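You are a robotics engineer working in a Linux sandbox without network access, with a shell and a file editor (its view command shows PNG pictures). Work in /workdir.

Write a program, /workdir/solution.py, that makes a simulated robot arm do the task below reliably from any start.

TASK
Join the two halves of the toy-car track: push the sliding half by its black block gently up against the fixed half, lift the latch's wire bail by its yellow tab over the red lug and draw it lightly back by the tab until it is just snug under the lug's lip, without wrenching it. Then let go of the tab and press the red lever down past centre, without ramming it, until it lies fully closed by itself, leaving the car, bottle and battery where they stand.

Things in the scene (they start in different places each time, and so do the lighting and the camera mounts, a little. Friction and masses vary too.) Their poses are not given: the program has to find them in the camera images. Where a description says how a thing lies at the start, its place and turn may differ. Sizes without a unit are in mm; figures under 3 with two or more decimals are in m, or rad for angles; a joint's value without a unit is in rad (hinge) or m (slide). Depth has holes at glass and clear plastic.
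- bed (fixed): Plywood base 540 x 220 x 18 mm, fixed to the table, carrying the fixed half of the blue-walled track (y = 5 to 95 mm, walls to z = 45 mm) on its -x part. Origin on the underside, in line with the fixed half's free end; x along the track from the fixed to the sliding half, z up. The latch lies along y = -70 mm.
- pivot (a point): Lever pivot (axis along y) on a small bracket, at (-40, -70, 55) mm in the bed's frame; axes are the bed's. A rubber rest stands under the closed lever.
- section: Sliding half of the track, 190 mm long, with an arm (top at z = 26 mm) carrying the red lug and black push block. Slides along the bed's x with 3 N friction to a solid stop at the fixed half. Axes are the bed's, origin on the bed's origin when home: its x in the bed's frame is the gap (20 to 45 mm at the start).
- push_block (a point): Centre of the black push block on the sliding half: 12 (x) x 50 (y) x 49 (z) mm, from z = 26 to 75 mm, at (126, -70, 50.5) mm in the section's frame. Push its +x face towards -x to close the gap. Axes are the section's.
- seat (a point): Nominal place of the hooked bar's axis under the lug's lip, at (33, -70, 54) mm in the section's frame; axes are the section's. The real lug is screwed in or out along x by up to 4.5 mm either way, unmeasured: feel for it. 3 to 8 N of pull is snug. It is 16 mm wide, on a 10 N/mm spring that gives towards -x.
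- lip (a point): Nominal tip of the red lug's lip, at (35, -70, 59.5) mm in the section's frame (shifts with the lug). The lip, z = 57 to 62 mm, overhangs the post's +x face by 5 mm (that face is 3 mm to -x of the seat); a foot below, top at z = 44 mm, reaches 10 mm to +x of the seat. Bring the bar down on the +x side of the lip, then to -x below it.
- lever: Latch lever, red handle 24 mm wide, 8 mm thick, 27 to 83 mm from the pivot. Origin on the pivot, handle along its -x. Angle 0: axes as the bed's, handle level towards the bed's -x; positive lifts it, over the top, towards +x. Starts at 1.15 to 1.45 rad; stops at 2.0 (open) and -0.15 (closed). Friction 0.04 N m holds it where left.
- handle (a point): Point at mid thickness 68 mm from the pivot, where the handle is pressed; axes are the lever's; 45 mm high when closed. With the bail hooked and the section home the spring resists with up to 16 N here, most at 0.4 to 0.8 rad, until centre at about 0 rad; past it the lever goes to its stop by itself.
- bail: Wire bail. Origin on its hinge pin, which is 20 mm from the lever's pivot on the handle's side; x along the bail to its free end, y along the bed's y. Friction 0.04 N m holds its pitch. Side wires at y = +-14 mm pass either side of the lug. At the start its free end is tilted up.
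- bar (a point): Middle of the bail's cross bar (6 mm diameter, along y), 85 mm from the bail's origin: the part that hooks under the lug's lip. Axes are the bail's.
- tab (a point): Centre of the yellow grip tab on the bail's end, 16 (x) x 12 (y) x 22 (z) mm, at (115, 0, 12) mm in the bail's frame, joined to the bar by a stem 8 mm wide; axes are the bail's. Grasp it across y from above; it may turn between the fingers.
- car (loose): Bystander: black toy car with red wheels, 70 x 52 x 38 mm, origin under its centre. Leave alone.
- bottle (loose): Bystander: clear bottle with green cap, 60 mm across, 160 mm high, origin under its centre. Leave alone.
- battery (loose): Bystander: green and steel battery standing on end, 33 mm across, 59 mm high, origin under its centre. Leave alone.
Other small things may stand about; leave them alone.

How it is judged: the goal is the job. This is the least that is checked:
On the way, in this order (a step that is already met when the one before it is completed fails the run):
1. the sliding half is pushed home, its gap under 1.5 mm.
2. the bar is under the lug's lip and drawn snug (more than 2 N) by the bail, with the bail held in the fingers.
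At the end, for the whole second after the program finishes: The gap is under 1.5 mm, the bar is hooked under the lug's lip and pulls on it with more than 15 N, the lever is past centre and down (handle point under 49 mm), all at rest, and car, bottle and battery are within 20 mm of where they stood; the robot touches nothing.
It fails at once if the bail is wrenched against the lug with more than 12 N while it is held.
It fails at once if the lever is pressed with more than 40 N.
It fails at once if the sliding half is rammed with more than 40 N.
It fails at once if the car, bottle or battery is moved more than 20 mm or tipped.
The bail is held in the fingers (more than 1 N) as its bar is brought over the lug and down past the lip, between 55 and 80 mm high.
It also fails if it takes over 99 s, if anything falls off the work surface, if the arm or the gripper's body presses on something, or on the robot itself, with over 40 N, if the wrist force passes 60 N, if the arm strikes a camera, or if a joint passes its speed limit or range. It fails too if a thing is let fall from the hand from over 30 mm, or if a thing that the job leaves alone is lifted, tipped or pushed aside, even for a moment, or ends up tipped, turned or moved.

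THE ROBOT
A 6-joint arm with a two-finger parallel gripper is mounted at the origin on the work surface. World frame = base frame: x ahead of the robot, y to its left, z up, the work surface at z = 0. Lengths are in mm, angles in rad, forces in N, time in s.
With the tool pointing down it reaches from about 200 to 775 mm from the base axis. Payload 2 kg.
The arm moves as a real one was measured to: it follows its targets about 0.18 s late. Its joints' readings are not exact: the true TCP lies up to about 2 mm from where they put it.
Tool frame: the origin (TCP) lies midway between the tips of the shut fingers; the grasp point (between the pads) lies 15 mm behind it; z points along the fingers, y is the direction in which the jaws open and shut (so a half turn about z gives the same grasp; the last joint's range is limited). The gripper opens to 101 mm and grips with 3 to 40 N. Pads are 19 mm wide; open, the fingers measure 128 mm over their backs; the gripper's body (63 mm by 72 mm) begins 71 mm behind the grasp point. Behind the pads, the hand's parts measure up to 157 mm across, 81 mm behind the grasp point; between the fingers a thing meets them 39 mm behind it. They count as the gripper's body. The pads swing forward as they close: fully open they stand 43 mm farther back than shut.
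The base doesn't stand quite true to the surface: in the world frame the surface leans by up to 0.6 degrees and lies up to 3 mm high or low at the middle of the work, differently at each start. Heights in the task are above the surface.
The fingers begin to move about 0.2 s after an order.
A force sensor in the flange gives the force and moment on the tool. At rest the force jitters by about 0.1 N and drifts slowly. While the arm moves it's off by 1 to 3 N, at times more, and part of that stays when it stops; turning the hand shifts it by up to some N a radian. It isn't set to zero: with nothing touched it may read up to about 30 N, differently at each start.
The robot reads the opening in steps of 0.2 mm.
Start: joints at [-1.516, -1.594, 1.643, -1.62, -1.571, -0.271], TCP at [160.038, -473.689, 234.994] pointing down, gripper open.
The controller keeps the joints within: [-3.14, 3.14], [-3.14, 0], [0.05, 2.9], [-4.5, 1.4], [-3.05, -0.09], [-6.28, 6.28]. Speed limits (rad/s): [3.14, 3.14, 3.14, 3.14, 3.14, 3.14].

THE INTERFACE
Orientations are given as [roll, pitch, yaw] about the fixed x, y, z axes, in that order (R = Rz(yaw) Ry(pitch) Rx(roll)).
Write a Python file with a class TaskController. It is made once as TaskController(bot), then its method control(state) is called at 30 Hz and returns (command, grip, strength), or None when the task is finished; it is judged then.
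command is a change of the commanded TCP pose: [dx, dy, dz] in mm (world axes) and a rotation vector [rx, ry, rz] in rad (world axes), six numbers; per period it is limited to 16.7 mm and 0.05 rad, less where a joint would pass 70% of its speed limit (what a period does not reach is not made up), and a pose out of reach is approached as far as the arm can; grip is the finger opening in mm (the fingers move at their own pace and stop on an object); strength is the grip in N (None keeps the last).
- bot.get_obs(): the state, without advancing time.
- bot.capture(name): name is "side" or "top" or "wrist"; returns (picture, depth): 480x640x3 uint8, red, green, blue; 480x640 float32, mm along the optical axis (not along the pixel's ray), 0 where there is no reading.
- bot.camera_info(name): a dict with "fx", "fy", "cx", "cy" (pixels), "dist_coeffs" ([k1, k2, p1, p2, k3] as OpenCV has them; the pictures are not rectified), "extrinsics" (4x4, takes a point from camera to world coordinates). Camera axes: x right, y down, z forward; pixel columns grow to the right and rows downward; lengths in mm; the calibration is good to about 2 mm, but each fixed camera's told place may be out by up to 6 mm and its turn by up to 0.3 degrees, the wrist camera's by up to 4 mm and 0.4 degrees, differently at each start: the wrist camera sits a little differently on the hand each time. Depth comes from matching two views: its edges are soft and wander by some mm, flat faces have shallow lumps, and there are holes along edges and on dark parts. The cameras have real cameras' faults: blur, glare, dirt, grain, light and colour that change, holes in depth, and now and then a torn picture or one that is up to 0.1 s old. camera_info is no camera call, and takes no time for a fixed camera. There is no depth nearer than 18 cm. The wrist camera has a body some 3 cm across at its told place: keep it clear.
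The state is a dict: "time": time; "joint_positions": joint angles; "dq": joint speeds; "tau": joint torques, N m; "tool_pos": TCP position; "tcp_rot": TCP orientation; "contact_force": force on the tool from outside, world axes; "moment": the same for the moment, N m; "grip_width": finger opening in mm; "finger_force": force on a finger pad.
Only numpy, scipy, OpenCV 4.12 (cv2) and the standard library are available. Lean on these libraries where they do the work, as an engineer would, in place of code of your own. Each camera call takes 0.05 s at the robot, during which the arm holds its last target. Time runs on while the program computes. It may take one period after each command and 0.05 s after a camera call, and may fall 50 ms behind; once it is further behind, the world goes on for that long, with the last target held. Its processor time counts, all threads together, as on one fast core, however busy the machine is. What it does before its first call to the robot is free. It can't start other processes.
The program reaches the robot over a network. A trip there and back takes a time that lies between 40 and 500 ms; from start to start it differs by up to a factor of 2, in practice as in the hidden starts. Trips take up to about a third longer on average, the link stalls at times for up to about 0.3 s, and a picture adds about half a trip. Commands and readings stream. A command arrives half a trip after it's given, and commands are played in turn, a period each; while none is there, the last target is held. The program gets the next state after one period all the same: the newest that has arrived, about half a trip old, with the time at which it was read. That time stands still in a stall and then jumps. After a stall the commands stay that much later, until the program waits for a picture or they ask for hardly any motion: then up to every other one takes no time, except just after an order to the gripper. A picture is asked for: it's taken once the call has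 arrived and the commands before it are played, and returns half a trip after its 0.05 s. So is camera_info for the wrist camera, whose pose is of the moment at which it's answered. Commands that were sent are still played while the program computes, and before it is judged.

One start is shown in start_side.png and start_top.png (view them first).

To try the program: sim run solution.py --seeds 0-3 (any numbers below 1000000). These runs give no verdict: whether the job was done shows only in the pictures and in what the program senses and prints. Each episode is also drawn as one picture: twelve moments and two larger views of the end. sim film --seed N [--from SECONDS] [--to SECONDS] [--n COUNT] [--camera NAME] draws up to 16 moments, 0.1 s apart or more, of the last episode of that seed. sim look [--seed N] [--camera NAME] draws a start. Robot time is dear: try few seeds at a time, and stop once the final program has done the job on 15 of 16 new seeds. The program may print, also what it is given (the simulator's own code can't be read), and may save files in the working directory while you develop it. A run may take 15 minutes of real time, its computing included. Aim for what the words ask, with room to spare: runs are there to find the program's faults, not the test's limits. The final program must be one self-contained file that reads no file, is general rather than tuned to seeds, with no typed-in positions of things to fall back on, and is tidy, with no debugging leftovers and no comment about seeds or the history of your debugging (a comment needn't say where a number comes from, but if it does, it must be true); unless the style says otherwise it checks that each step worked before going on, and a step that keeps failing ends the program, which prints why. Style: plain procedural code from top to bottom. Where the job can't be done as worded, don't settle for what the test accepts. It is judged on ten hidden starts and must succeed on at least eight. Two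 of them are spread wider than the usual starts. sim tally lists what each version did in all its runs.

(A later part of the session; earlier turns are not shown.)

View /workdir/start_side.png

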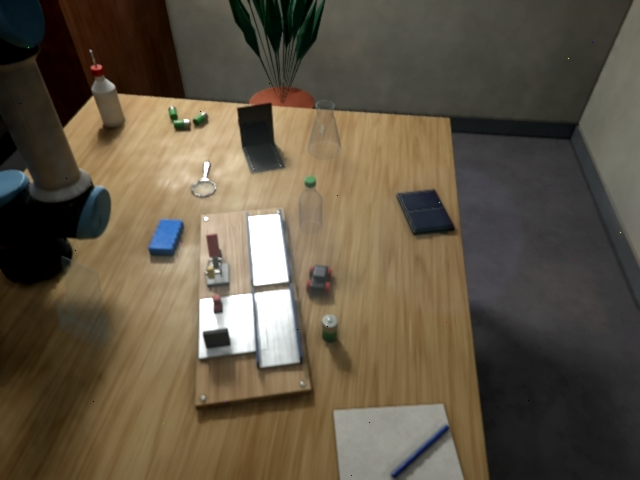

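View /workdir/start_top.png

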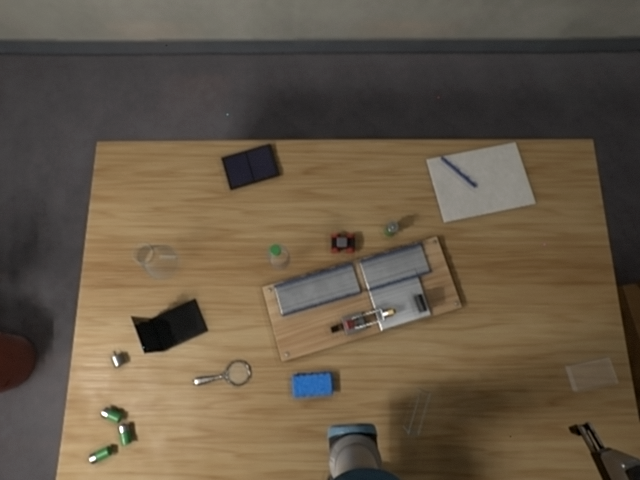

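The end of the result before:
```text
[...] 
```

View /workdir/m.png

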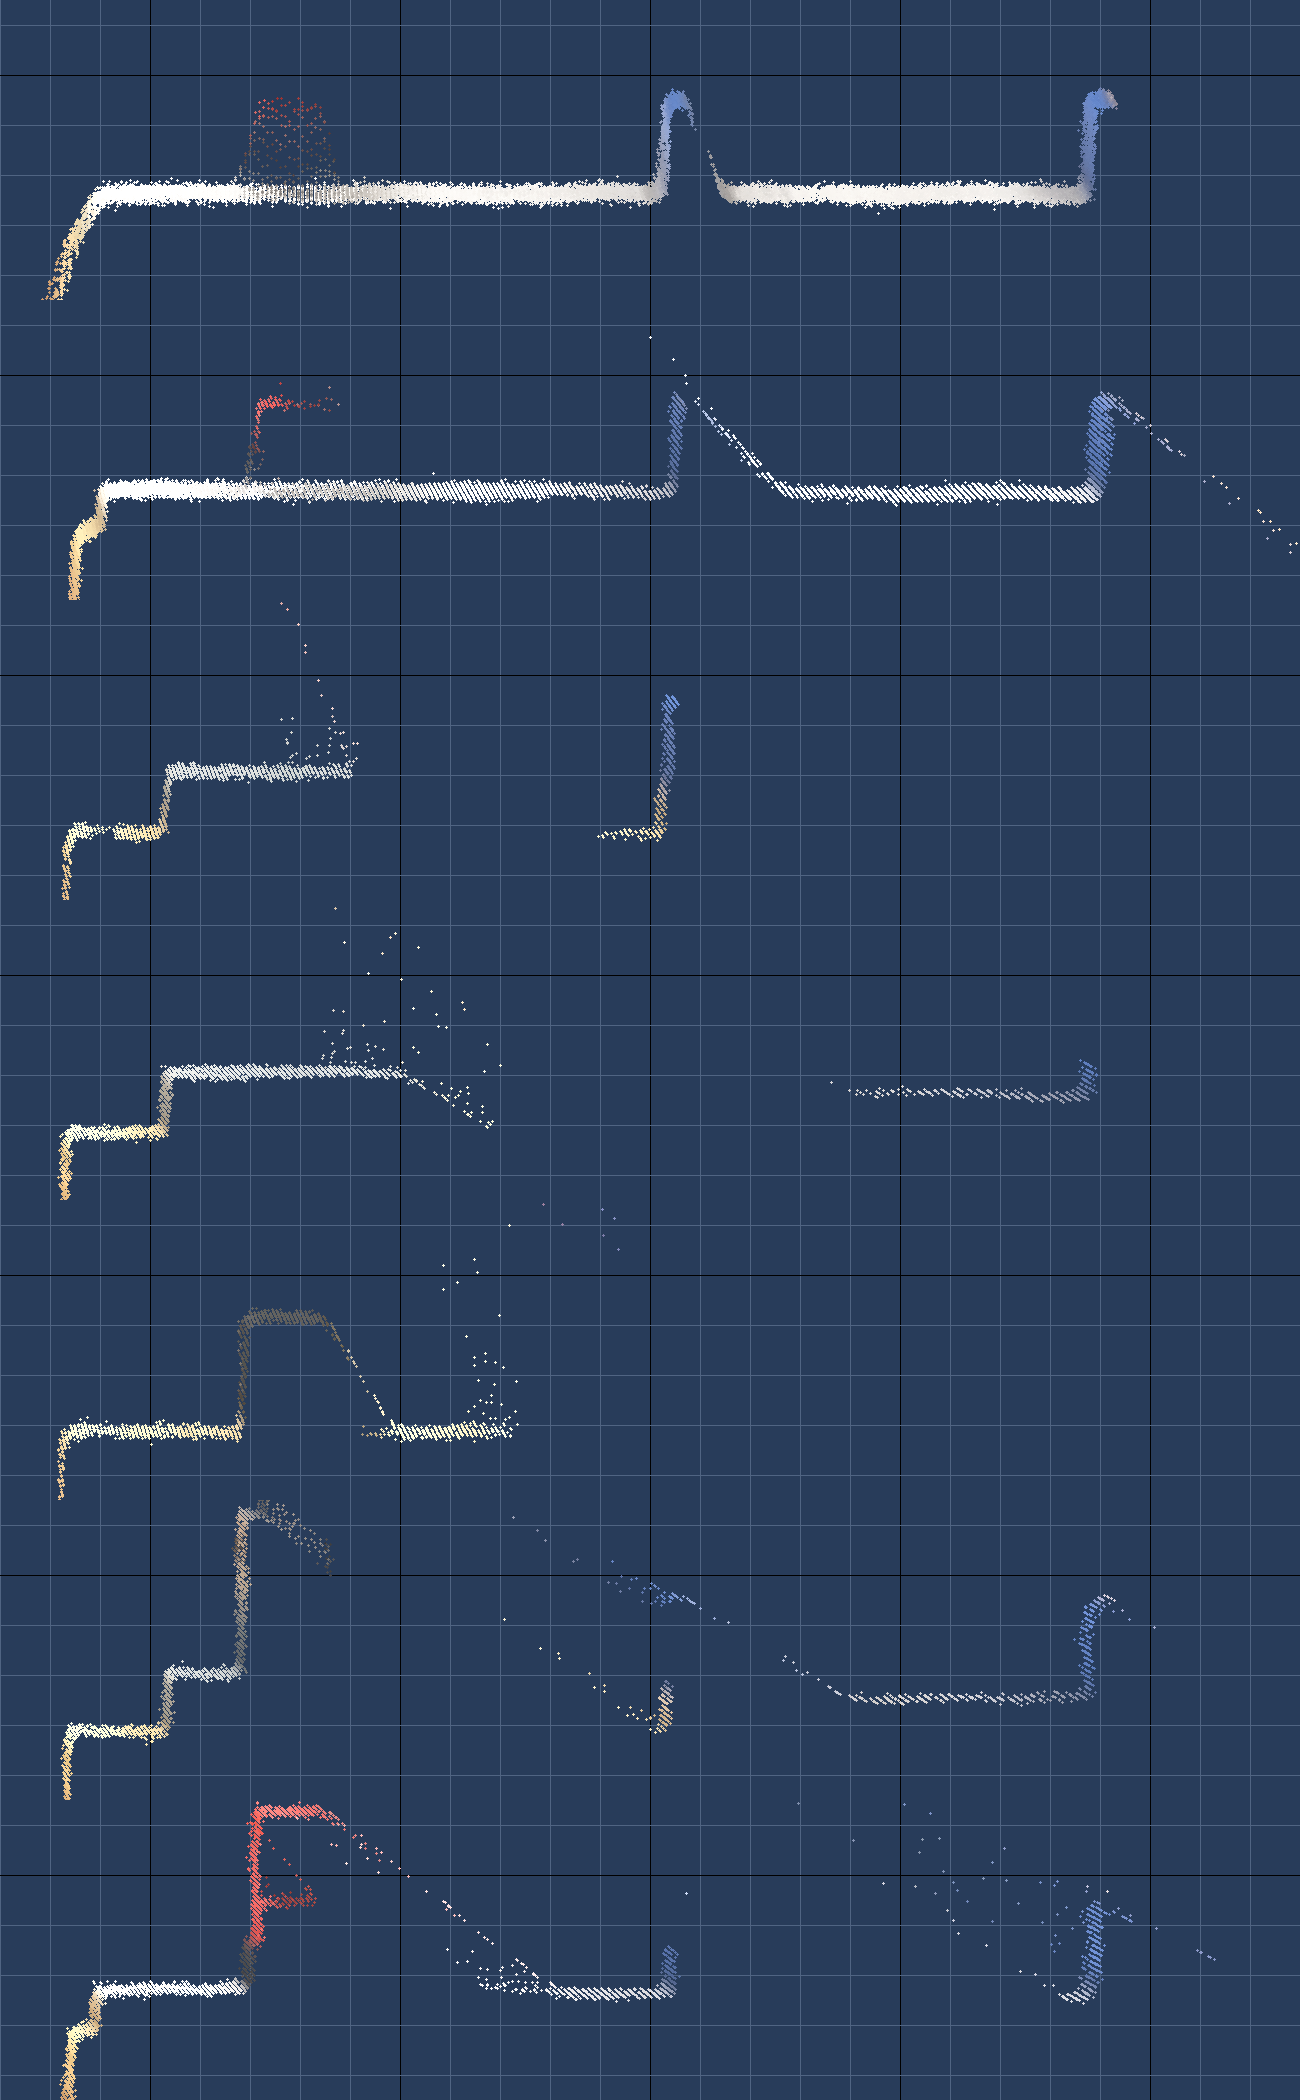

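```bash
cd /workdir; cat > dev/vision.py <<'E'
import cv2
import numpy as np
from scipy.optimize import least_squares
from scipy.spatial.transform import Rotation

# ---------------------------------------------------------------- the mechanism
# All in the bed's frame unless said otherwise.

LATCH_Y = -70.0
PIVOT = np.array([-40.0, LATCH_Y, 55.0])
CRANK = 20.0                    # pivot to the bail's hinge pin
BAIL_LENGTH = 85.0              # hinge pin to bar
X, Y, Z = np.eye(3)

# Shapes as boxes (x0, x1, y0, y1, z0, z1), each in the frame of its body. The lug's frame
# is the section's, shifted with the lug; lever and bail have y = 0 on the latch's line.
SHAPES = {
    "bed": [(-900, 900, -900, 900, -50, 0),             # table
            (-270, 270, -115, 105, 0, 18),              # base
            (-240, 0, 5, 95, 10, 26),                   # track floor
            (-240, 0, 5, 10, 10, 45),                   # walls
            (-240, 0, 90, 95, 10, 45),
            (-75, -15, -95, -45, 10, 30),               # bracket
            (-48, -32, -81, -59, 20, 61),
            (-112, -92, -80, -60, 10, 41)],             # rubber rest
    "section": [(0, 190, 5, 95, 10, 26),                # track floor
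                (0, 190, 5, 10, 10, 45),                # walls
                (0, 190, 90, 95, 10, 45),
                (0, 150, -110, 10, 10, 26),             # arm
                (120, 132, -95, -45, 20, 75)],          # push block
    "lug": [(22, 30, -78, -62, 34, 62),                 # post
            (22, 35, -78, -62, 57, 62),                 # lip
            (22, 43, -78, -62, 34, 44)],                # foot
    "lever": [(-83, -27, -12, 12, -4, 4)],              # handle
    "bail": [(0, 85, -16, -12, -2, 2),                  # side wires
             (0, 85, 12, 16, -2, 2),
             (82.5, 87.5, -16, 16, -2.5, 2.5),          # bar
             (85, 115, -4, 4, -2.5, 2.5),               # stem
             (107, 123, -6, 6, 1, 23)],                 # tab
}
BOX_BODY = np.array([body for body, boxes in SHAPES.items() for _ in boxes])
BOXES = np.array([box for boxes in SHAPES.values() for box in boxes], float)
BOX_CENTRE = (BOXES[:, 1::2] + BOXES[:, ::2]) / 2
BOX_HALF = (BOXES[:, 1::2] - BOXES[:, ::2]) / 2

# The scene is one vector: the bed's place and turn (rotation vector) in the world, the wrist
# camera's mounting error (shift and turn, in its own axes) and the mechanism's four values.
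BED_PLACE, BED_TURN, CAMERA_SHIFT, CAMERA_TURN = (slice(i, i + 3) for i in (0, 3, 6, 9))
GAP, LUG, LEVER, PITCH = 12, 13, 14, 15


def turn(rotvec):
    return Rotation.from_rotvec(rotvec).as_matrix()


def hinge_pin(lever):
    return PIVOT + turn(lever * Y) @ (-CRANK * X)


def body_poses(scene):
    """Origin and axes of each body. The bail's pitch is positive with its free end up."""
    return {"bed": (np.zeros(3), np.eye(3)),
            "section": (scene[GAP] * X, np.eye(3)),
            "lug": ((scene[GAP] + scene[LUG]) * X, np.eye(3)),
            "lever": (PIVOT, turn(scene[LEVER] * Y)),
            "bail": (hinge_pin(scene[LEVER]), turn(-scene[PITCH] * Y))}


# ---------------------------------------------------------------- vision

def camera_points(depth, info, stride):
    """Points in the camera's frame, without those on depth edges."""
    smooth = cv2.medianBlur(depth, 3)
    spread = cv2.morphologyEx(smooth, cv2.MORPH_GRADIENT, np.ones((3, 3), np.uint8))
    good = (depth > 0) & (spread < 0.025 * depth)
    rows, cols = np.nonzero(good[::stride, ::stride])
    rows, cols = rows * stride, cols * stride
    matrix = np.array([[info["fx"], 0, info["cx"]], [0, info["fy"], info["cy"]], [0, 0, 1]])
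    pixels = np.column_stack([cols, rows]).astype(float).reshape(-1, 1, 2)
    rays = cv2.undistortPoints(pixels, matrix, np.array(info["dist_coeffs"], float))
    return np.column_stack([rays.reshape(-1, 2), np.ones(len(rows))]) * smooth[rows, cols, None]


def in_bed_frame(scene, points, extrinsics):
    bed_axes = turn(scene[BED_TURN])
    axes = bed_axes.T @ extrinsics[:3, :3]
    origin = bed_axes.T @ (extrinsics[:3, 3] - scene[BED_PLACE]) + axes @ scene[CAMERA_SHIFT]
    return points @ (axes @ turn(scene[CAMERA_TURN])).T + origin


def box_distance(offsets, half):
    """Signed distance to a box's surface of points given relative to its centre."""
    q = np.abs(offsets) - half
    return np.linalg.norm(np.maximum(q, 0), axis=-1) + np.minimum(q.max(axis=-1), 0)


def distances_to_boxes(scene, points, bodies=tuple(SHAPES)):
    """Distance of each point (rows) to each box of the bodies (columns)."""
    poses = body_poses(scene)
    columns = []
    for body in bodies:
        origin, axes = poses[body]
        own = BOX_BODY == body
        local = (points - origin) @ axes
        columns.append(box_distance(local[:, None] - BOX_CENTRE[own], BOX_HALF[own]))
    return np.hstack(columns)


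def thin_out(scene, points, extrinsics):
    """Keep the points on and around the bed, most densely those of the latch."""
    x, y, z = in_bed_frame(scene, points, extrinsics).T
    near = (x > -260) & (x < 260) & (y > -135) & (y < 100) & (z < 190)
    latch = near & (np.abs(y - LATCH_Y) < 32) & (z > 34)
    rng = np.random.default_rng(0)
    picks = [rng.permutation(np.flatnonzero(mask))[:count]
             for mask, count in ((latch, 1800), (near & ~latch, 1800))]
    return points[np.concatenate(picks)], extrinsics


def scene_points(scene, views):
    return np.vstack([in_bed_frame(scene, *view) for view in views])


def search(scene, views, index, values, body, lowest):
    """Set one value of the mechanism to that which brings its body onto the most points."""
    points = scene_points(scene, views)
    points = points[(np.abs(points[:, 1] - LATCH_Y) < 30) & (points[:, 2] > lowest)][::3]
    scene = scene.copy()
    scores = []
    for scene[index] in values:
        distance = distances_to_boxes(scene, points, [body]).min(axis=1)
        scores.append(np.exp(-(distance / 2.5) ** 2).sum())
    scene[index] = values[np.argmax(scores)]
    return scene


def refine(scene, views, prior, spread, tolerances, bodies=tuple(SHAPES)):
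    """Fit the scene to the views, staying near the prior; a spread of 0 fixes a value."""
    free = spread > 0
    scene = scene.copy()
    boxes = np.flatnonzero(np.isin(BOX_BODY, bodies))
    for tolerance in tolerances:
        distance = distances_to_boxes(scene, scene_points(scene, views), bodies)
        nearest = boxes[distance.argmin(axis=1)]
        weight = 0.3 / (1 + (distance.min(axis=1) / tolerance) ** 2)
        members = {body: np.flatnonzero(BOX_BODY[nearest] == body) for body in bodies}

        def residuals(values):
            trial = scene.copy()
            trial[free] = values
            points = scene_points(trial, views)
            poses = body_poses(trial)
            for body, own in members.items():
                origin, axes = poses[body]
                points[own] = (points[own] - origin) @ axes
            misfit = weight * box_distance(points - BOX_CENTRE[nearest], BOX_HALF[nearest])
            return np.concatenate([misfit, (values - prior[free]) / spread[free]])

        scene[free] = least_squares(residuals, scene[free], x_scale=spread[free], max_nfev=2).x
    return scene
E
cat > dev/t2.py <<'E'
import sys,time; sys.path.insert(0,'dev')
from vision import *
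import pickle
np.set_printoptions(precision=3,suppress=True,linewidth=170)
def fit(o,B,V):
    s=np.zeros(16); s[:3]=o; s[3:6]=Rotation.from_matrix(B).as_rotvec(); s[12:]=32,0,1.3,.3
    views=[thin_out(s,camera_points(v[1],v[2],1),np.array(v[2]['extrinsics'])) for v in V]
    prior=s.copy(); sp=np.r_[[10]*3,[.03]*3,[1.5]*3,[.002]*3,20,4,.5,.5]
    s=search(s,views,GAP,np.arange(0,60,2.),'section',64)
    s1=sp.copy(); s1[13:]=0
    s=refine(s,views,prior,s1,[6,4,3,2],('bed','section'))
    s=search(s,views,LEVER,np.arange(-.15,2,.04),'lever',40)
    s=search(s,views,PITCH,np.arange(-.4,1.1,.03),'bail',46)
    s=search(s,views,LUG,np.arange(-6,6.1,1),'lug',36)
    print(s)
    s=refine(s,views,prior,sp,[2,1.5,1,1,1])
    return s,views
def draw(s,V):
    rows=[]
    for v in V:
        im=cv2.resize(v[0][...,::-1],None,fx=2,fy=2); i=v[2]; E=np.array(i['extrinsics'])
        K=np.array([[i['fx'],0,i['cx']],[0,i['fy'],i['cy']],[0,0,1]])
        P=body_poses(s); hh=im.copy()
        for b,c,h in list(zip(BOX_BODY,BOX_CENTRE,BOX_HALF))[1:]:
            sg=np.array([[a,b_,c_] for a in(-1,1) for b_ in (-1,1) for c_ in(-1,1)])
            q=(c+sg*h)@P[b][1].T+P[b][0]; q=q@turn(s[3:6]).T+s[:3]; q=((q-E[:3,3])@E[:3,:3]-s[6:9])@turn(s[9:12])
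            for a in range(8):
                for b_ in range(a):
                    if (sg[a]!=sg[b_]).sum()==1:
                        l=np.linspace(q[a],q[b_],20); l=l[(l[:,2]>50)&(abs(l[:,:2]).max(1)<l[:,2])]
                        if len(l)<2: continue
                        uv=cv2.projectPoints(l,np.zeros(3),np.zeros(3),K,np.array(i['dist_coeffs']))[0].reshape(-1,2)
                        cv2.polylines(im,[((uv*2+.5)*16).astype(np.int32)],False,(0,160,0),1,cv2.LINE_AA,4)
        rows.append(im[:800])
    return np.vstack(rows)
if __name__=='__main__':
    d=pickle.load(open(sys.argv[1],'rb')); o,B=d['bed']
    for ids in ((2,0),(3,0),(3,1),(2,4),(2,1)):
        V=[d['views'][i] for i in ids]; t=time.process_time()
        s,views=fit(o,B,V); print(ids,s,time.process_time()-t)
    cv2.imwrite('m.png',draw(s,V))
    D=distances_to_boxes(s,scene_points(s,views)); n=D.argmin(1); D=D.min(1)
    for b in range(len(BOXES)): print(BOX_BODY[b],BOXES[b],(n==b).sum(),np.percentile(D[n==b],[10,50,90]) if (n==b).any() else '')
E
OMP_NUM_THREADS=1 python3 dev/t2.py data/c1_617.pkl
```

View /workdir/m.png

```text
[615.579  32.773   3.131  -0.      0.007  -1.875  -2.216  -0.872  -0.525   0.002   0.004   0.003  35.079  -4.      1.29    0.38 ]
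(2, 0) [615.38   32.87    3.094  -0.      0.006  -1.875  -1.536  -1.289  -0.686   0.002   0.004   0.002  34.654  -3.048   1.287   0.369] 0.36569393099999997
[616.178  32.453   3.227  -0.001   0.006  -1.878  -1.965   0.298  -0.35    0.003   0.003   0.004  34.999  -4.      1.29    0.38 ]
(3, 0) [616.172  32.92    3.085  -0.001   0.004  -1.879  -0.906  -0.292  -0.466   0.003   0.002   0.003  34.698  -3.21    1.287   0.37 ] 0.3344902169999999
[615.93   33.368   2.967  -0.002   0.005  -1.878  -0.687  -0.394  -0.468   0.003   0.003   0.003  34.331  -1.      1.29    0.38 ]
(3, 1) [616.167  33.054   2.917  -0.002   0.005  -1.878  -0.462  -0.374  -0.372   0.002   0.003   0.003  34.003  -1.263   1.284   0.368] 0.333347517
[615.397  33.064   3.091   0.      0.008  -1.875  -1.749  -1.119  -0.617   0.002   0.004   0.003  34.702  -3.      1.29    0.38 ]
(2, 4) [615.557  32.685   3.071  -0.      0.007  -1.875  -1.635  -1.021  -0.565   0.002   0.004   0.002  34.448  -3.048   1.285   0.368] 0.3386779
[615.194  33.416   3.065  -0.001   0.007  -1.874  -1.164  -1.484  -0.692   0.002   0.004   0.002  34.482  -3.      1.29    0.38 ]
(2, 1) [615.283  32.766   3.036  -0.001   0.007  -1.875  -1.205  -1.349  -0.654   0.002   0.003   0.002  33.957  -2.233   1.283   0.368] 0.341196053
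bed [-900.  900. -900.  900.  -50.    0.] 421 [-0.43   0.106  0.718]
bed [-270.  270. -115.  105.    0.   18.] 1169 [-0.533  0.079  0.696]
bed [-240.    0.    5.   95.   10.   26.] 270 [-0.644  0.197  0.809]
bed [-240.    0.    5.   10.   10.   45.] 94 [-0.743  0.156  0.96 ]
bed [-240.    0.   90.   95.   10.   45.] 51 [-0.242  0.433  1.178]
bed [-75. -15. -95. -45.  10.  30.] 81 [-0.448  0.21   1.04 ]
bed [-48. -32. -81. -59.  20.  61.] 203 [-1.32   0.088  6.789]
bed [-112.  -92.  -80.  -60.   10.   41.] 126 [-1.143 -0.149  0.362]
section [  0. 190.   5.  95.  10.  26.] 465 [-0.509  0.001  0.498]
section [  0. 190.   5.  10.  10.  45.] 107 [-0.968  0.047  0.726]
section [  0. 190.  90.  95.  10.  45.] 116 [-0.696  0.172  1.091]
section [   0.  150. -110.   10.   10.   26.] 800 [-0.491 -0.023  0.464]
section [120. 132. -95. -45.  20.  75.] 925 [-0.904 -0.121  0.764]
lug [ 22.  30. -78. -62.  34.  62.] 89 [-0.485  0.192  0.909]
lug [ 22.  35. -78. -62.  57.  62.] 29 [-0.643 -0.194  0.335]
lug [ 22.  43. -78. -62.  34.  44.] 43 [-0.455  0.299  2.163]
lever [-83. -27. -12.  12.  -4.   4.] 1250 [-0.833 -0.072  0.742]
bail [  0.  85. -16. -12.  -2.   2.] 175 [-1.178 -0.375  5.99 ]
bail [ 0. 85. 12. 16. -2.  2.] 195 [-1.049 -0.228  0.585]
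bail [ 82.5  87.5 -16.   16.   -2.5   2.5] 157 [-0.494  0.054  0.781]
bail [ 85.  115.   -4.    4.   -2.5   2.5] 126 [-0.073  0.842  1.401]
bail [107. 123.  -6.   6.   1.  23.] 308 [-0.705 -0.104  0.379]
```

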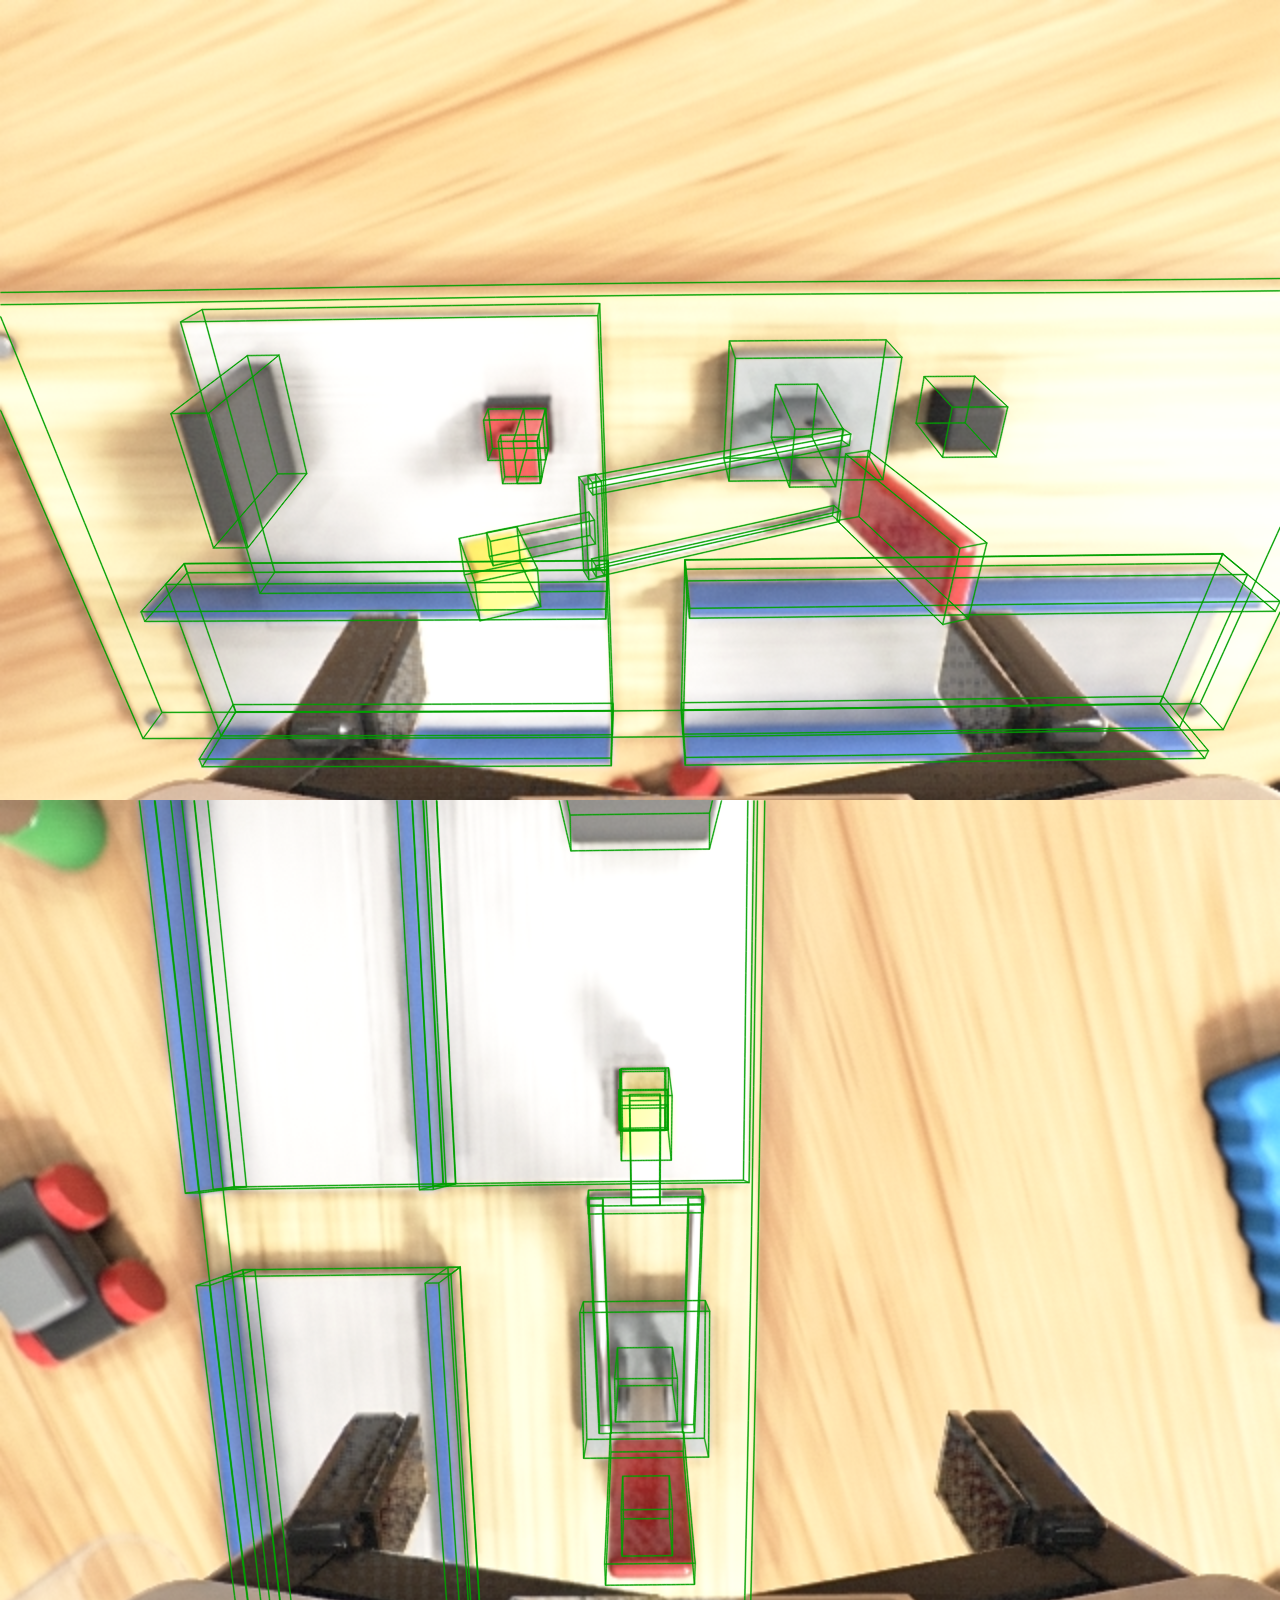

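```bash
cd /workdir; cat > dev/rest.py <<'E'


def find_bed(depth, info):
    """Rough place and axes of the bed, by matching its relief in the top camera's depth."""
    extrinsics = np.array(info["extrinsics"])
    points = camera_points(depth, info, 1) @ extrinsics[:3, :3].T + extrinsics[:3, 3]
    cell, cells = 5.0, 280
    corner = np.array([-150.0, -700.0])
    index = np.floor((points[:, :2] - corner) / cell).astype(int)
    keep = ((index >= 0) & (index < cells)).all(axis=1) & (np.abs(points[:, 2]) < 200)
    points, index = points[keep], index[keep, 1] * cells + index[keep, 0]

    basis = np.column_stack([points[:, :2], np.ones(len(points))])
    height = points[:, 2]
    for tolerance in (20, 10, 6, 5, 4):
        level = np.flatnonzero(np.abs(height) < tolerance)[::7]
        table = np.linalg.lstsq(basis[level], points[level, 2], rcond=None)[0]
        height = points[:, 2] - basis @ table
    counts = np.bincount(index, minlength=cells ** 2)
    relief = np.bincount(index, np.clip(height, 0, 30), cells ** 2) / np.maximum(counts, 1)
    relief = relief.reshape(cells, cells).astype(np.float32)
    seen = (counts > 0).reshape(cells, cells).astype(np.float32)
    filled = cv2.blur(relief, (5, 5)) / np.maximum(cv2.blur(seen, (5, 5)), 1e-3)
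    relief = np.where(seen > 0, relief, filled)

    y, x = np.mgrid[-130 + cell / 2:130:cell, -290 + cell / 2:290:cell]
    template = np.zeros(x.shape, np.float32)
    for body, shift in (("bed", 0), ("section", 32)):
        for x0, x1, y0, y1, _, top in SHAPES[body]:
            inside = (x > x0 + shift) & (x < x1 + shift) & (y > y0) & (y < y1)
            template[inside] = np.maximum(template[inside], min(top, 30))

    matches = []
    for degrees in range(-180, 180, 2):
        warp = cv2.getRotationMatrix2D(((cells - 1) / 2, (cells - 1) / 2), degrees, 1)
        errors = cv2.matchTemplate(cv2.warpAffine(relief, warp, (cells, cells)), template,
                                   cv2.TM_SQDIFF)
        error, _, spot, _ = cv2.minMaxLoc(errors)
        middle = np.add(spot, (np.array(template.shape[::-1]) - 1) / 2)
        matches.append((error, degrees, cv2.invertAffineTransform(warp) @ [*middle, 1]))
    error, degrees, middle = min(matches, key=lambda match: match[0])
    print('rms', np.sqrt(error / template.size), degrees)
    xy = corner + (middle + 0.5) * cell
    return np.append(xy, table @ [*xy, 1]), np.radians(degrees) * Z


def fit_mechanism(scene, views):
    scene = search(scene, views, LEVER, np.arange(-0.15, 2.0, 0.04), "lever", 40)
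    return search(scene, views, PITCH, np.arange(-0.4, 1.1, 0.03), "bail", 46)


def fit_scene(rough, views):
    spread = np.array([10] * 3 + [0.03] * 3 + [1.5] * 3 + [0.002] * 3 + [20, 4, 0.5, 0.5])
    scene = search(rough, views, GAP, np.arange(0, 60, 2.0), "section", 64)
    scene = refine(scene, views, rough, spread * (np.arange(16) <= GAP), [6, 4, 3, 2],
                   ("bed", "section"))
    scene = fit_mechanism(scene, views)
    return refine(scene, views, rough, spread, [2, 1.5, 1, 1, 1])


def refit_scene(scene, views):
    spread = np.array([0.5] * 3 + [0.001] * 3 + [0] * 6 + [20, 1, 0.5, 0.5])
    start = search(scene, views, GAP, np.arange(0, 60, 2.0), "section", 58)
    return refine(fit_mechanism(start, views), views, scene, spread, [2, 1.5, 1, 1])


# ---------------------------------------------------------------- motion

PERIOD = 1 / 30
DOWN = np.diag([1.0, -1.0, -1.0])
CAMERA_PLACE = np.array([87.0, -8.0, -173.0])
CAMERA_AXIS = np.array([-0.384, 0.0, 0.923])
PAD_HALF_WIDTH = 9.5
arm = SimpleNamespace()


class Failure(Exception):
    pass


def use_frame(scene):
    place, axes = scene[BED_PLACE], turn(scene[BED_TURN])
    arm.target = (arm.axes @ arm.target + arm.place - place) @ axes
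    arm.attitude = axes.T @ arm.axes @ arm.attitude
    arm.place, arm.axes = place, axes


def position():
    return (arm.state["tool_pos"] - arm.place) @ arm.axes


def force():
    return (arm.state["contact_force"] - arm.force_zero) @ arm.axes


def send(target, attitude):
    shift = arm.axes @ (target - arm.target)
    twist = arm.axes @ Rotation.from_matrix(attitude @ arm.attitude.T).as_rotvec()
    arm.target, arm.attitude = target, attitude
    arm.state = yield np.concatenate([shift, twist]), arm.opening, arm.strength


def hold(seconds):
    forces = []
    for _ in range(round(seconds / PERIOD)):
        yield from send(arm.target, arm.attitude)
        forces.append(force())
    return np.mean(forces, axis=0)


def settle(tolerance=0.3):
    for _ in range(60):
        if np.linalg.norm(position() - arm.target) < tolerance:
            break
        yield from hold(PERIOD)


def zero_force():
    yield from settle()
    mean = yield from hold(0.25)
    arm.force_zero = arm.force_zero + arm.axes @ mean


def follow(path, seconds, limit=25):
    count = int(np.ceil(seconds / PERIOD))
    for s in np.arange(1, count + 1) / count:
        yield from send(*path(s * s * (3 - 2 * s)))
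        if np.linalg.norm(force()) > limit:
            raise Failure("met something on the way")


def move(target, attitude, speed=200, limit=np.inf):
    start, start_attitude = arm.target, arm.attitude
    twist = Rotation.from_matrix(attitude @ start_attitude.T).as_rotvec()
    seconds = max(0.5, np.linalg.norm(target - start) / speed, np.linalg.norm(twist) / 0.85)
    yield from follow(lambda s: (start + s * (target - start), turn(s * twist) @ start_attitude),
                      seconds, limit)


def pitched(pitch):
    return turn(-pitch * Y) @ DOWN


def view_pose(subject, attitude, distance):
    return subject - attitude @ (CAMERA_PLACE + distance * CAMERA_AXIS), attitude


SIDE_VIEW = view_pose(np.array([25, LATCH_Y, 100]), turn(-np.pi / 2 * Z) @ pitched(-0.35), 265)
FRONT_VIEW = view_pose(np.array([20, LATCH_Y, 75]), pitched(-0.2), 310)


def look(scene, pose):
    arm.opening = 101
    yield from move(*pose, speed=250)
    yield from settle()
    yield from hold(0.1)
    _, depth = arm.bot.capture("wrist")
    info = arm.bot.camera_info("wrist")
    return thin_out(scene, camera_points(depth, info, 1), np.array(info["extrinsics"]))


def bail_through(bar):
    """Lever angle and pitch that put the bar at a point."""
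    dx, _, dz = bar - PIVOT
    reach = np.hypot(dx, dz)
    cosine = (BAIL_LENGTH ** 2 - reach ** 2 - CRANK ** 2) / (2 * reach * CRANK)
    lever = np.arccos(np.clip(cosine, -1, 1)) - np.arctan2(dz, dx)
    dx, _, dz = bar - hinge_pin(lever)
    return lever, np.arctan2(dz, dx)


GRASP = np.array([115.0, 0, 0])


def holding(lever, pitch, side=0):
    return hinge_pin(lever) + turn(-pitch * Y) @ GRASP + side * Y, pitched(pitch)


def pressing(lever):
    return PIVOT + turn(lever * Y) @ [-74, 0, 4] + PAD_HALF_WIDTH * X, DOWN


def mark(*a):
    print('%.1f' % arm.state['time'], *a)


def job():
    np.set_printoptions(precision=3,suppress=True,linewidth=170)
    _, depth = arm.bot.capture("top")
    scene = np.zeros(16)
    scene[BED_PLACE], scene[BED_TURN] = find_bed(depth, arm.bot.camera_info("top"))
    scene[GAP:] = 32, 0, 1.3, 0.3
    use_frame(scene)
    views = [(yield from look(scene, SIDE_VIEW)), (yield from look(scene, FRONT_VIEW))]
    scene = fit_scene(scene, views)
    use_frame(scene)
    mark('scene', scene)

    arm.opening, arm.strength = 0, 30
    home = np.array([132 + PAD_HALF_WIDTH, LATCH_Y, 55])
    start = home + (scene[GAP] + 10) * X
    yield from move(start + 60 * Z, DOWN)
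    yield from move(start, DOWN, 80)
    yield from zero_force()
    mark('push')
    yield from move(home + 4 * X, DOWN, 15, 15)
    yield from settle()
    mark('creep', force())
    while force()[0] < 10 and arm.target[0] > home[0] - 5:
        yield from send(arm.target - 0.8 * PERIOD * X, DOWN)
    f = yield from hold(1)
    mark('home', position() - home, arm.target - home, f)
    yield from move(arm.target + 8 * X, DOWN)
    yield from move(arm.target + 70 * Z, DOWN)
    scene = refit_scene(scene, [(yield from look(scene, FRONT_VIEW))])
    mark('scene', scene)

    lever, pitch = scene[LEVER], scene[PITCH]
    grasp, attitude = holding(lever, pitch)
    arm.opening = 32
    yield from move(grasp - 45 * attitude[:, 2], attitude)
    yield from move(grasp, attitude, 50)
    yield from zero_force()
    mark('close')
    arm.opening, arm.strength = 0, 5
    yield from hold(1.5)
    mark('closed', force(), arm.state['grip_width'], arm.state['finger_force'])
    arm.strength = 15
    yield from hold(1)
    mark('closed', force(), arm.state['grip_width'], arm.state['finger_force'])
    side = 0.4 * np.sign(force()[1])
    yield from move(*holding(lever, pitch, side))
    yield from hold(.7)
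    mark('shifted', force())
    seat = np.array([33 + scene[LUG], LATCH_Y, 51])
    lever1, pitch1 = bail_through(seat + 10 * X + 25 * Z)
    yield from follow(lambda s: holding(lever + s * (lever1 - lever), pitch + s * (pitch1 - pitch), side), 2.5)
    mark('over', force())
    yield from follow(lambda s: holding(*bail_through(seat + 10 * X + 25 * (1 - s) * Z), side), 2)
    yield from hold(.7)
    mark('down', force())
    x = 10
    past = []
    while x > -5:
        x -= PERIOD * (1.5 if x > 3 else 0.5)
        yield from send(*holding(*bail_through(seat + x * X), side))
        past.append(force()[0])
        if len(past) > 90 and x < 3 and np.mean(past[-3:]) > np.mean(past[-75:-45]) + 3:
            break
    f = yield from hold(1)
    mark('snug', x, f)
    arm.opening = 32
    f = yield from hold(1)
    mark('open', force())
    yield from move(arm.target - 50 * arm.attitude[:, 2], arm.attitude, 80)
    scene = refit_scene(scene, [(yield from look(scene, FRONT_VIEW))])
    mark('scene', scene, hinge_pin(scene[LEVER]) + turn(-scene[PITCH] * Y) @ (85 * X))

    arm.opening, arm.strength = 0, 30
    lever = scene[LEVER] + 0.18
    start, _ = pressing(lever)
    yield from move(np.array([start[0], LATCH_Y, 165]), DOWN)
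    yield from move(start, DOWN, 60)
    yield from zero_force()
    mark('press')
    yield from follow(lambda s: pressing(lever + s * (0.02 - lever)), 5, 30)
    yield from settle()
    mark('creep', force())
    z0 = arm.target[2]
    while arm.target[2] > 47 and (force()[2] < 6 or arm.target[2] > 56):
        yield from send(arm.target - 1.5 * PERIOD * Z, DOWN)
    f = yield from hold(.7)
    mark('pressed', position(), f)
    yield from move(arm.target + 80 * Z, DOWN, 100)
    scene = refit_scene(scene, [(yield from look(scene, FRONT_VIEW))])
    mark('scene', scene, hinge_pin(scene[LEVER]) + turn(-scene[PITCH] * Y) @ (85 * X))


class TaskController:
    def __init__(self, bot):
        state = bot.get_obs()
        arm.bot, arm.state = bot, state
        arm.place, arm.axes = np.zeros(3), np.eye(3)
        arm.target = np.array(state["tool_pos"], float)
        arm.attitude = Rotation.from_euler("xyz", state["tcp_rot"]).as_matrix()
        arm.force_zero = np.array(state["contact_force"], float)
        arm.opening, arm.strength = 101, 10
        self.steps, self.started = job(), False

    def control(self, state):
        try:
            command = self.steps.send(state if self.started else None)
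        except StopIteration:
            return None
        except Failure as e:
            print(e)
            return None
        self.started = True
        return command
E
cat > dev/wrap.py <<'E'


import pickle as _pk
_TC = TaskController
class _Bot:
    def __init__(s, b): s.b = b; s.rec = []
    def get_obs(s): return s.b.get_obs()
    def capture(s, n):
        r = s.b.capture(n); s.rec.append([n, *r, None, arm.state['time']]); return r
    def camera_info(s, n):
        r = s.b.camera_info(n)
        if s.rec: s.rec[-1][3] = r
        return r
class TaskController(_TC):
    def __init__(s, bot):
        s.b = _Bot(bot); s.log = []; _TC.__init__(s, s.b)
    def control(s, st):
        r = _TC.control(s, st)
        s.log.append(np.r_[st['time'], arm.target, position(), force(), st['grip_width'], st['finger_force'], np.array(st['moment']) @ arm.axes])
        if r is None:
            name = '/workdir/data/r_%d.pkl' % int(abs(s.b.rec[0][3]['extrinsics'][0][3]) * 100)
            print(name); _pk.dump({'log': np.array(s.log), 'rec': s.b.rec}, open(name, 'wb'))
        return r
E
cat > dev/plot.py <<'E'
import sys,pickle,numpy as np,cv2
def plot(L,t0,t1,W=1500,H=260):
    L=L[(L[:,0]>=t0)&(L[:,0]<=t1)]; t=L[:,0]; out=[]
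    C=[(0,0,220),(0,150,0),(220,0,0),(0,0,0)]
    for name,Yv in (('force',L[:,7:10]),('target-pos',L[:,1:4]-L[:,4:7]),('pos-pos0',L[:,4:7]-L[-1,4:7]),('grip,ff',np.minimum(L[:,10:12],40))):
        h=H*2 if name=='force' else H
        im=np.full((h,W,3),255,np.uint8); lo,hi=Yv.min()-.1,Yv.max()+.1
        st=min([s for s in(.1,.2,.5,1,2,5,10,20,50,100) if (hi-lo)/s<h/22])
        fy=lambda y:(h-10-(y-lo)/(hi-lo)*(h-20)); fx=lambda x:40+(x-t0)/(t1-t0)*(W-50)
        for y in np.arange(np.ceil(lo/st)*st,hi,st): cv2.line(im,(40,int(fy(y))),(W,int(fy(y))),(220,)*3); cv2.putText(im,'%g'%round(y,2),(0,int(fy(y))+4),0,.4,(0,0,0))
        for x in np.arange(np.ceil(t0),t1,1 if t1-t0<45 else 5): cv2.line(im,(int(fx(x)),0),(int(fx(x)),h),(220,)*3); cv2.putText(im,'%d'%x,(int(fx(x)),h-2),0,.4,(0,0,0))
        for k in range(Yv.shape[1]): cv2.polylines(im,[np.c_[fx(t),fy(Yv[:,k])].astype(np.int32)],False,C[k],1,cv2.LINE_AA)
        cv2.putText(im,name,(50,15),0,.5,(0,0,0)); out.append(im)
    return np.vstack(out)
if __name__=='__main__':
    L=pickle.load(open(sys.argv[1],'rb'))['log']; a=list(map(float,sys.argv[2:])); n=len(a)//2
    cv2.imwrite('m.png',np.hstack([plot(L,a[2*i],a[2*i+1],1900//n) for i in range(n)]))
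E
(echo "from types import SimpleNamespace"; cat dev/vision.py dev/rest.py dev/wrap.py) > dev/try.py; sim run dev/try.py --seeds 0
```

```text
seed 0: ran (91.22 s, 1.17 s of it while the program computed)
  peaks (forces smoothed over 0.04 s; joint_speed as a share of its limit): {'wrist_N': 11.41, 'joint_speed': 0.69}
  printed:
    rms 3.8276661102372667 -108
    9.6 scene [616.077  32.762   3.226   0.      0.006  -1.878  -1.153  -0.402  -0.395   0.002   0.004   0.004  33.686  -1.183   1.282   0.372]
    14.1 push
    18.8 creep [ 4.092  0.251 -0.178]
    27.9 home [ 1.321 -0.644  0.363] [-2.48  0.    0.  ] [11.212 -0.731  0.497]
    31.5 scene [615.747  33.059   3.497   0.001   0.006  -1.878  -1.153  -0.402  -0.395   0.002   0.004   0.004  -0.199  -1.087   1.279   0.368]
    36.0 close
    37.5 closed [-0.105  0.871 -0.177] 11.840000000000002 5.419179350137711
    38.5 closed [-0.005  0.986 -0.163] 11.200000000000001 18.74085009098053
    39.7 shifted [-0.227 -1.123  0.739]
    42.2 over [-1.387  0.392  2.646]
    44.9 down [-1.414  0.077  5.241]
    61.5 snug -2.433333333333334 [ 7.525 -0.654  5.127]
    62.5 open [-1.255  0.633  4.962]
    65.6 scene [615.619  33.222   3.525   0.001   0.007  -1.878  -1.153  -0.402  -0.395   0.002   0.004   0.004  -0.073  -1.46    0.912  -0.222] [ 30.67 -70.    52.07]
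    70.0 press
    77.0 creep [-1.175  0.206  0.627]
    85.7 pressed [-102.01   -70.479   49.414] [ 1.572 -3.505  9.918]
    89.3 scene [615.355  33.224   3.608   0.002   0.007  -1.878  -1.153  -0.402  -0.395   0.002   0.004   0.004  -0.352  -1.623  -0.142   0.067] [ 25.011 -70.     57.861]
    /workdir/data/r_42051.pkl
seed 0 drawn, picture: /workdir/pics/film_4_0.png
1 run
```

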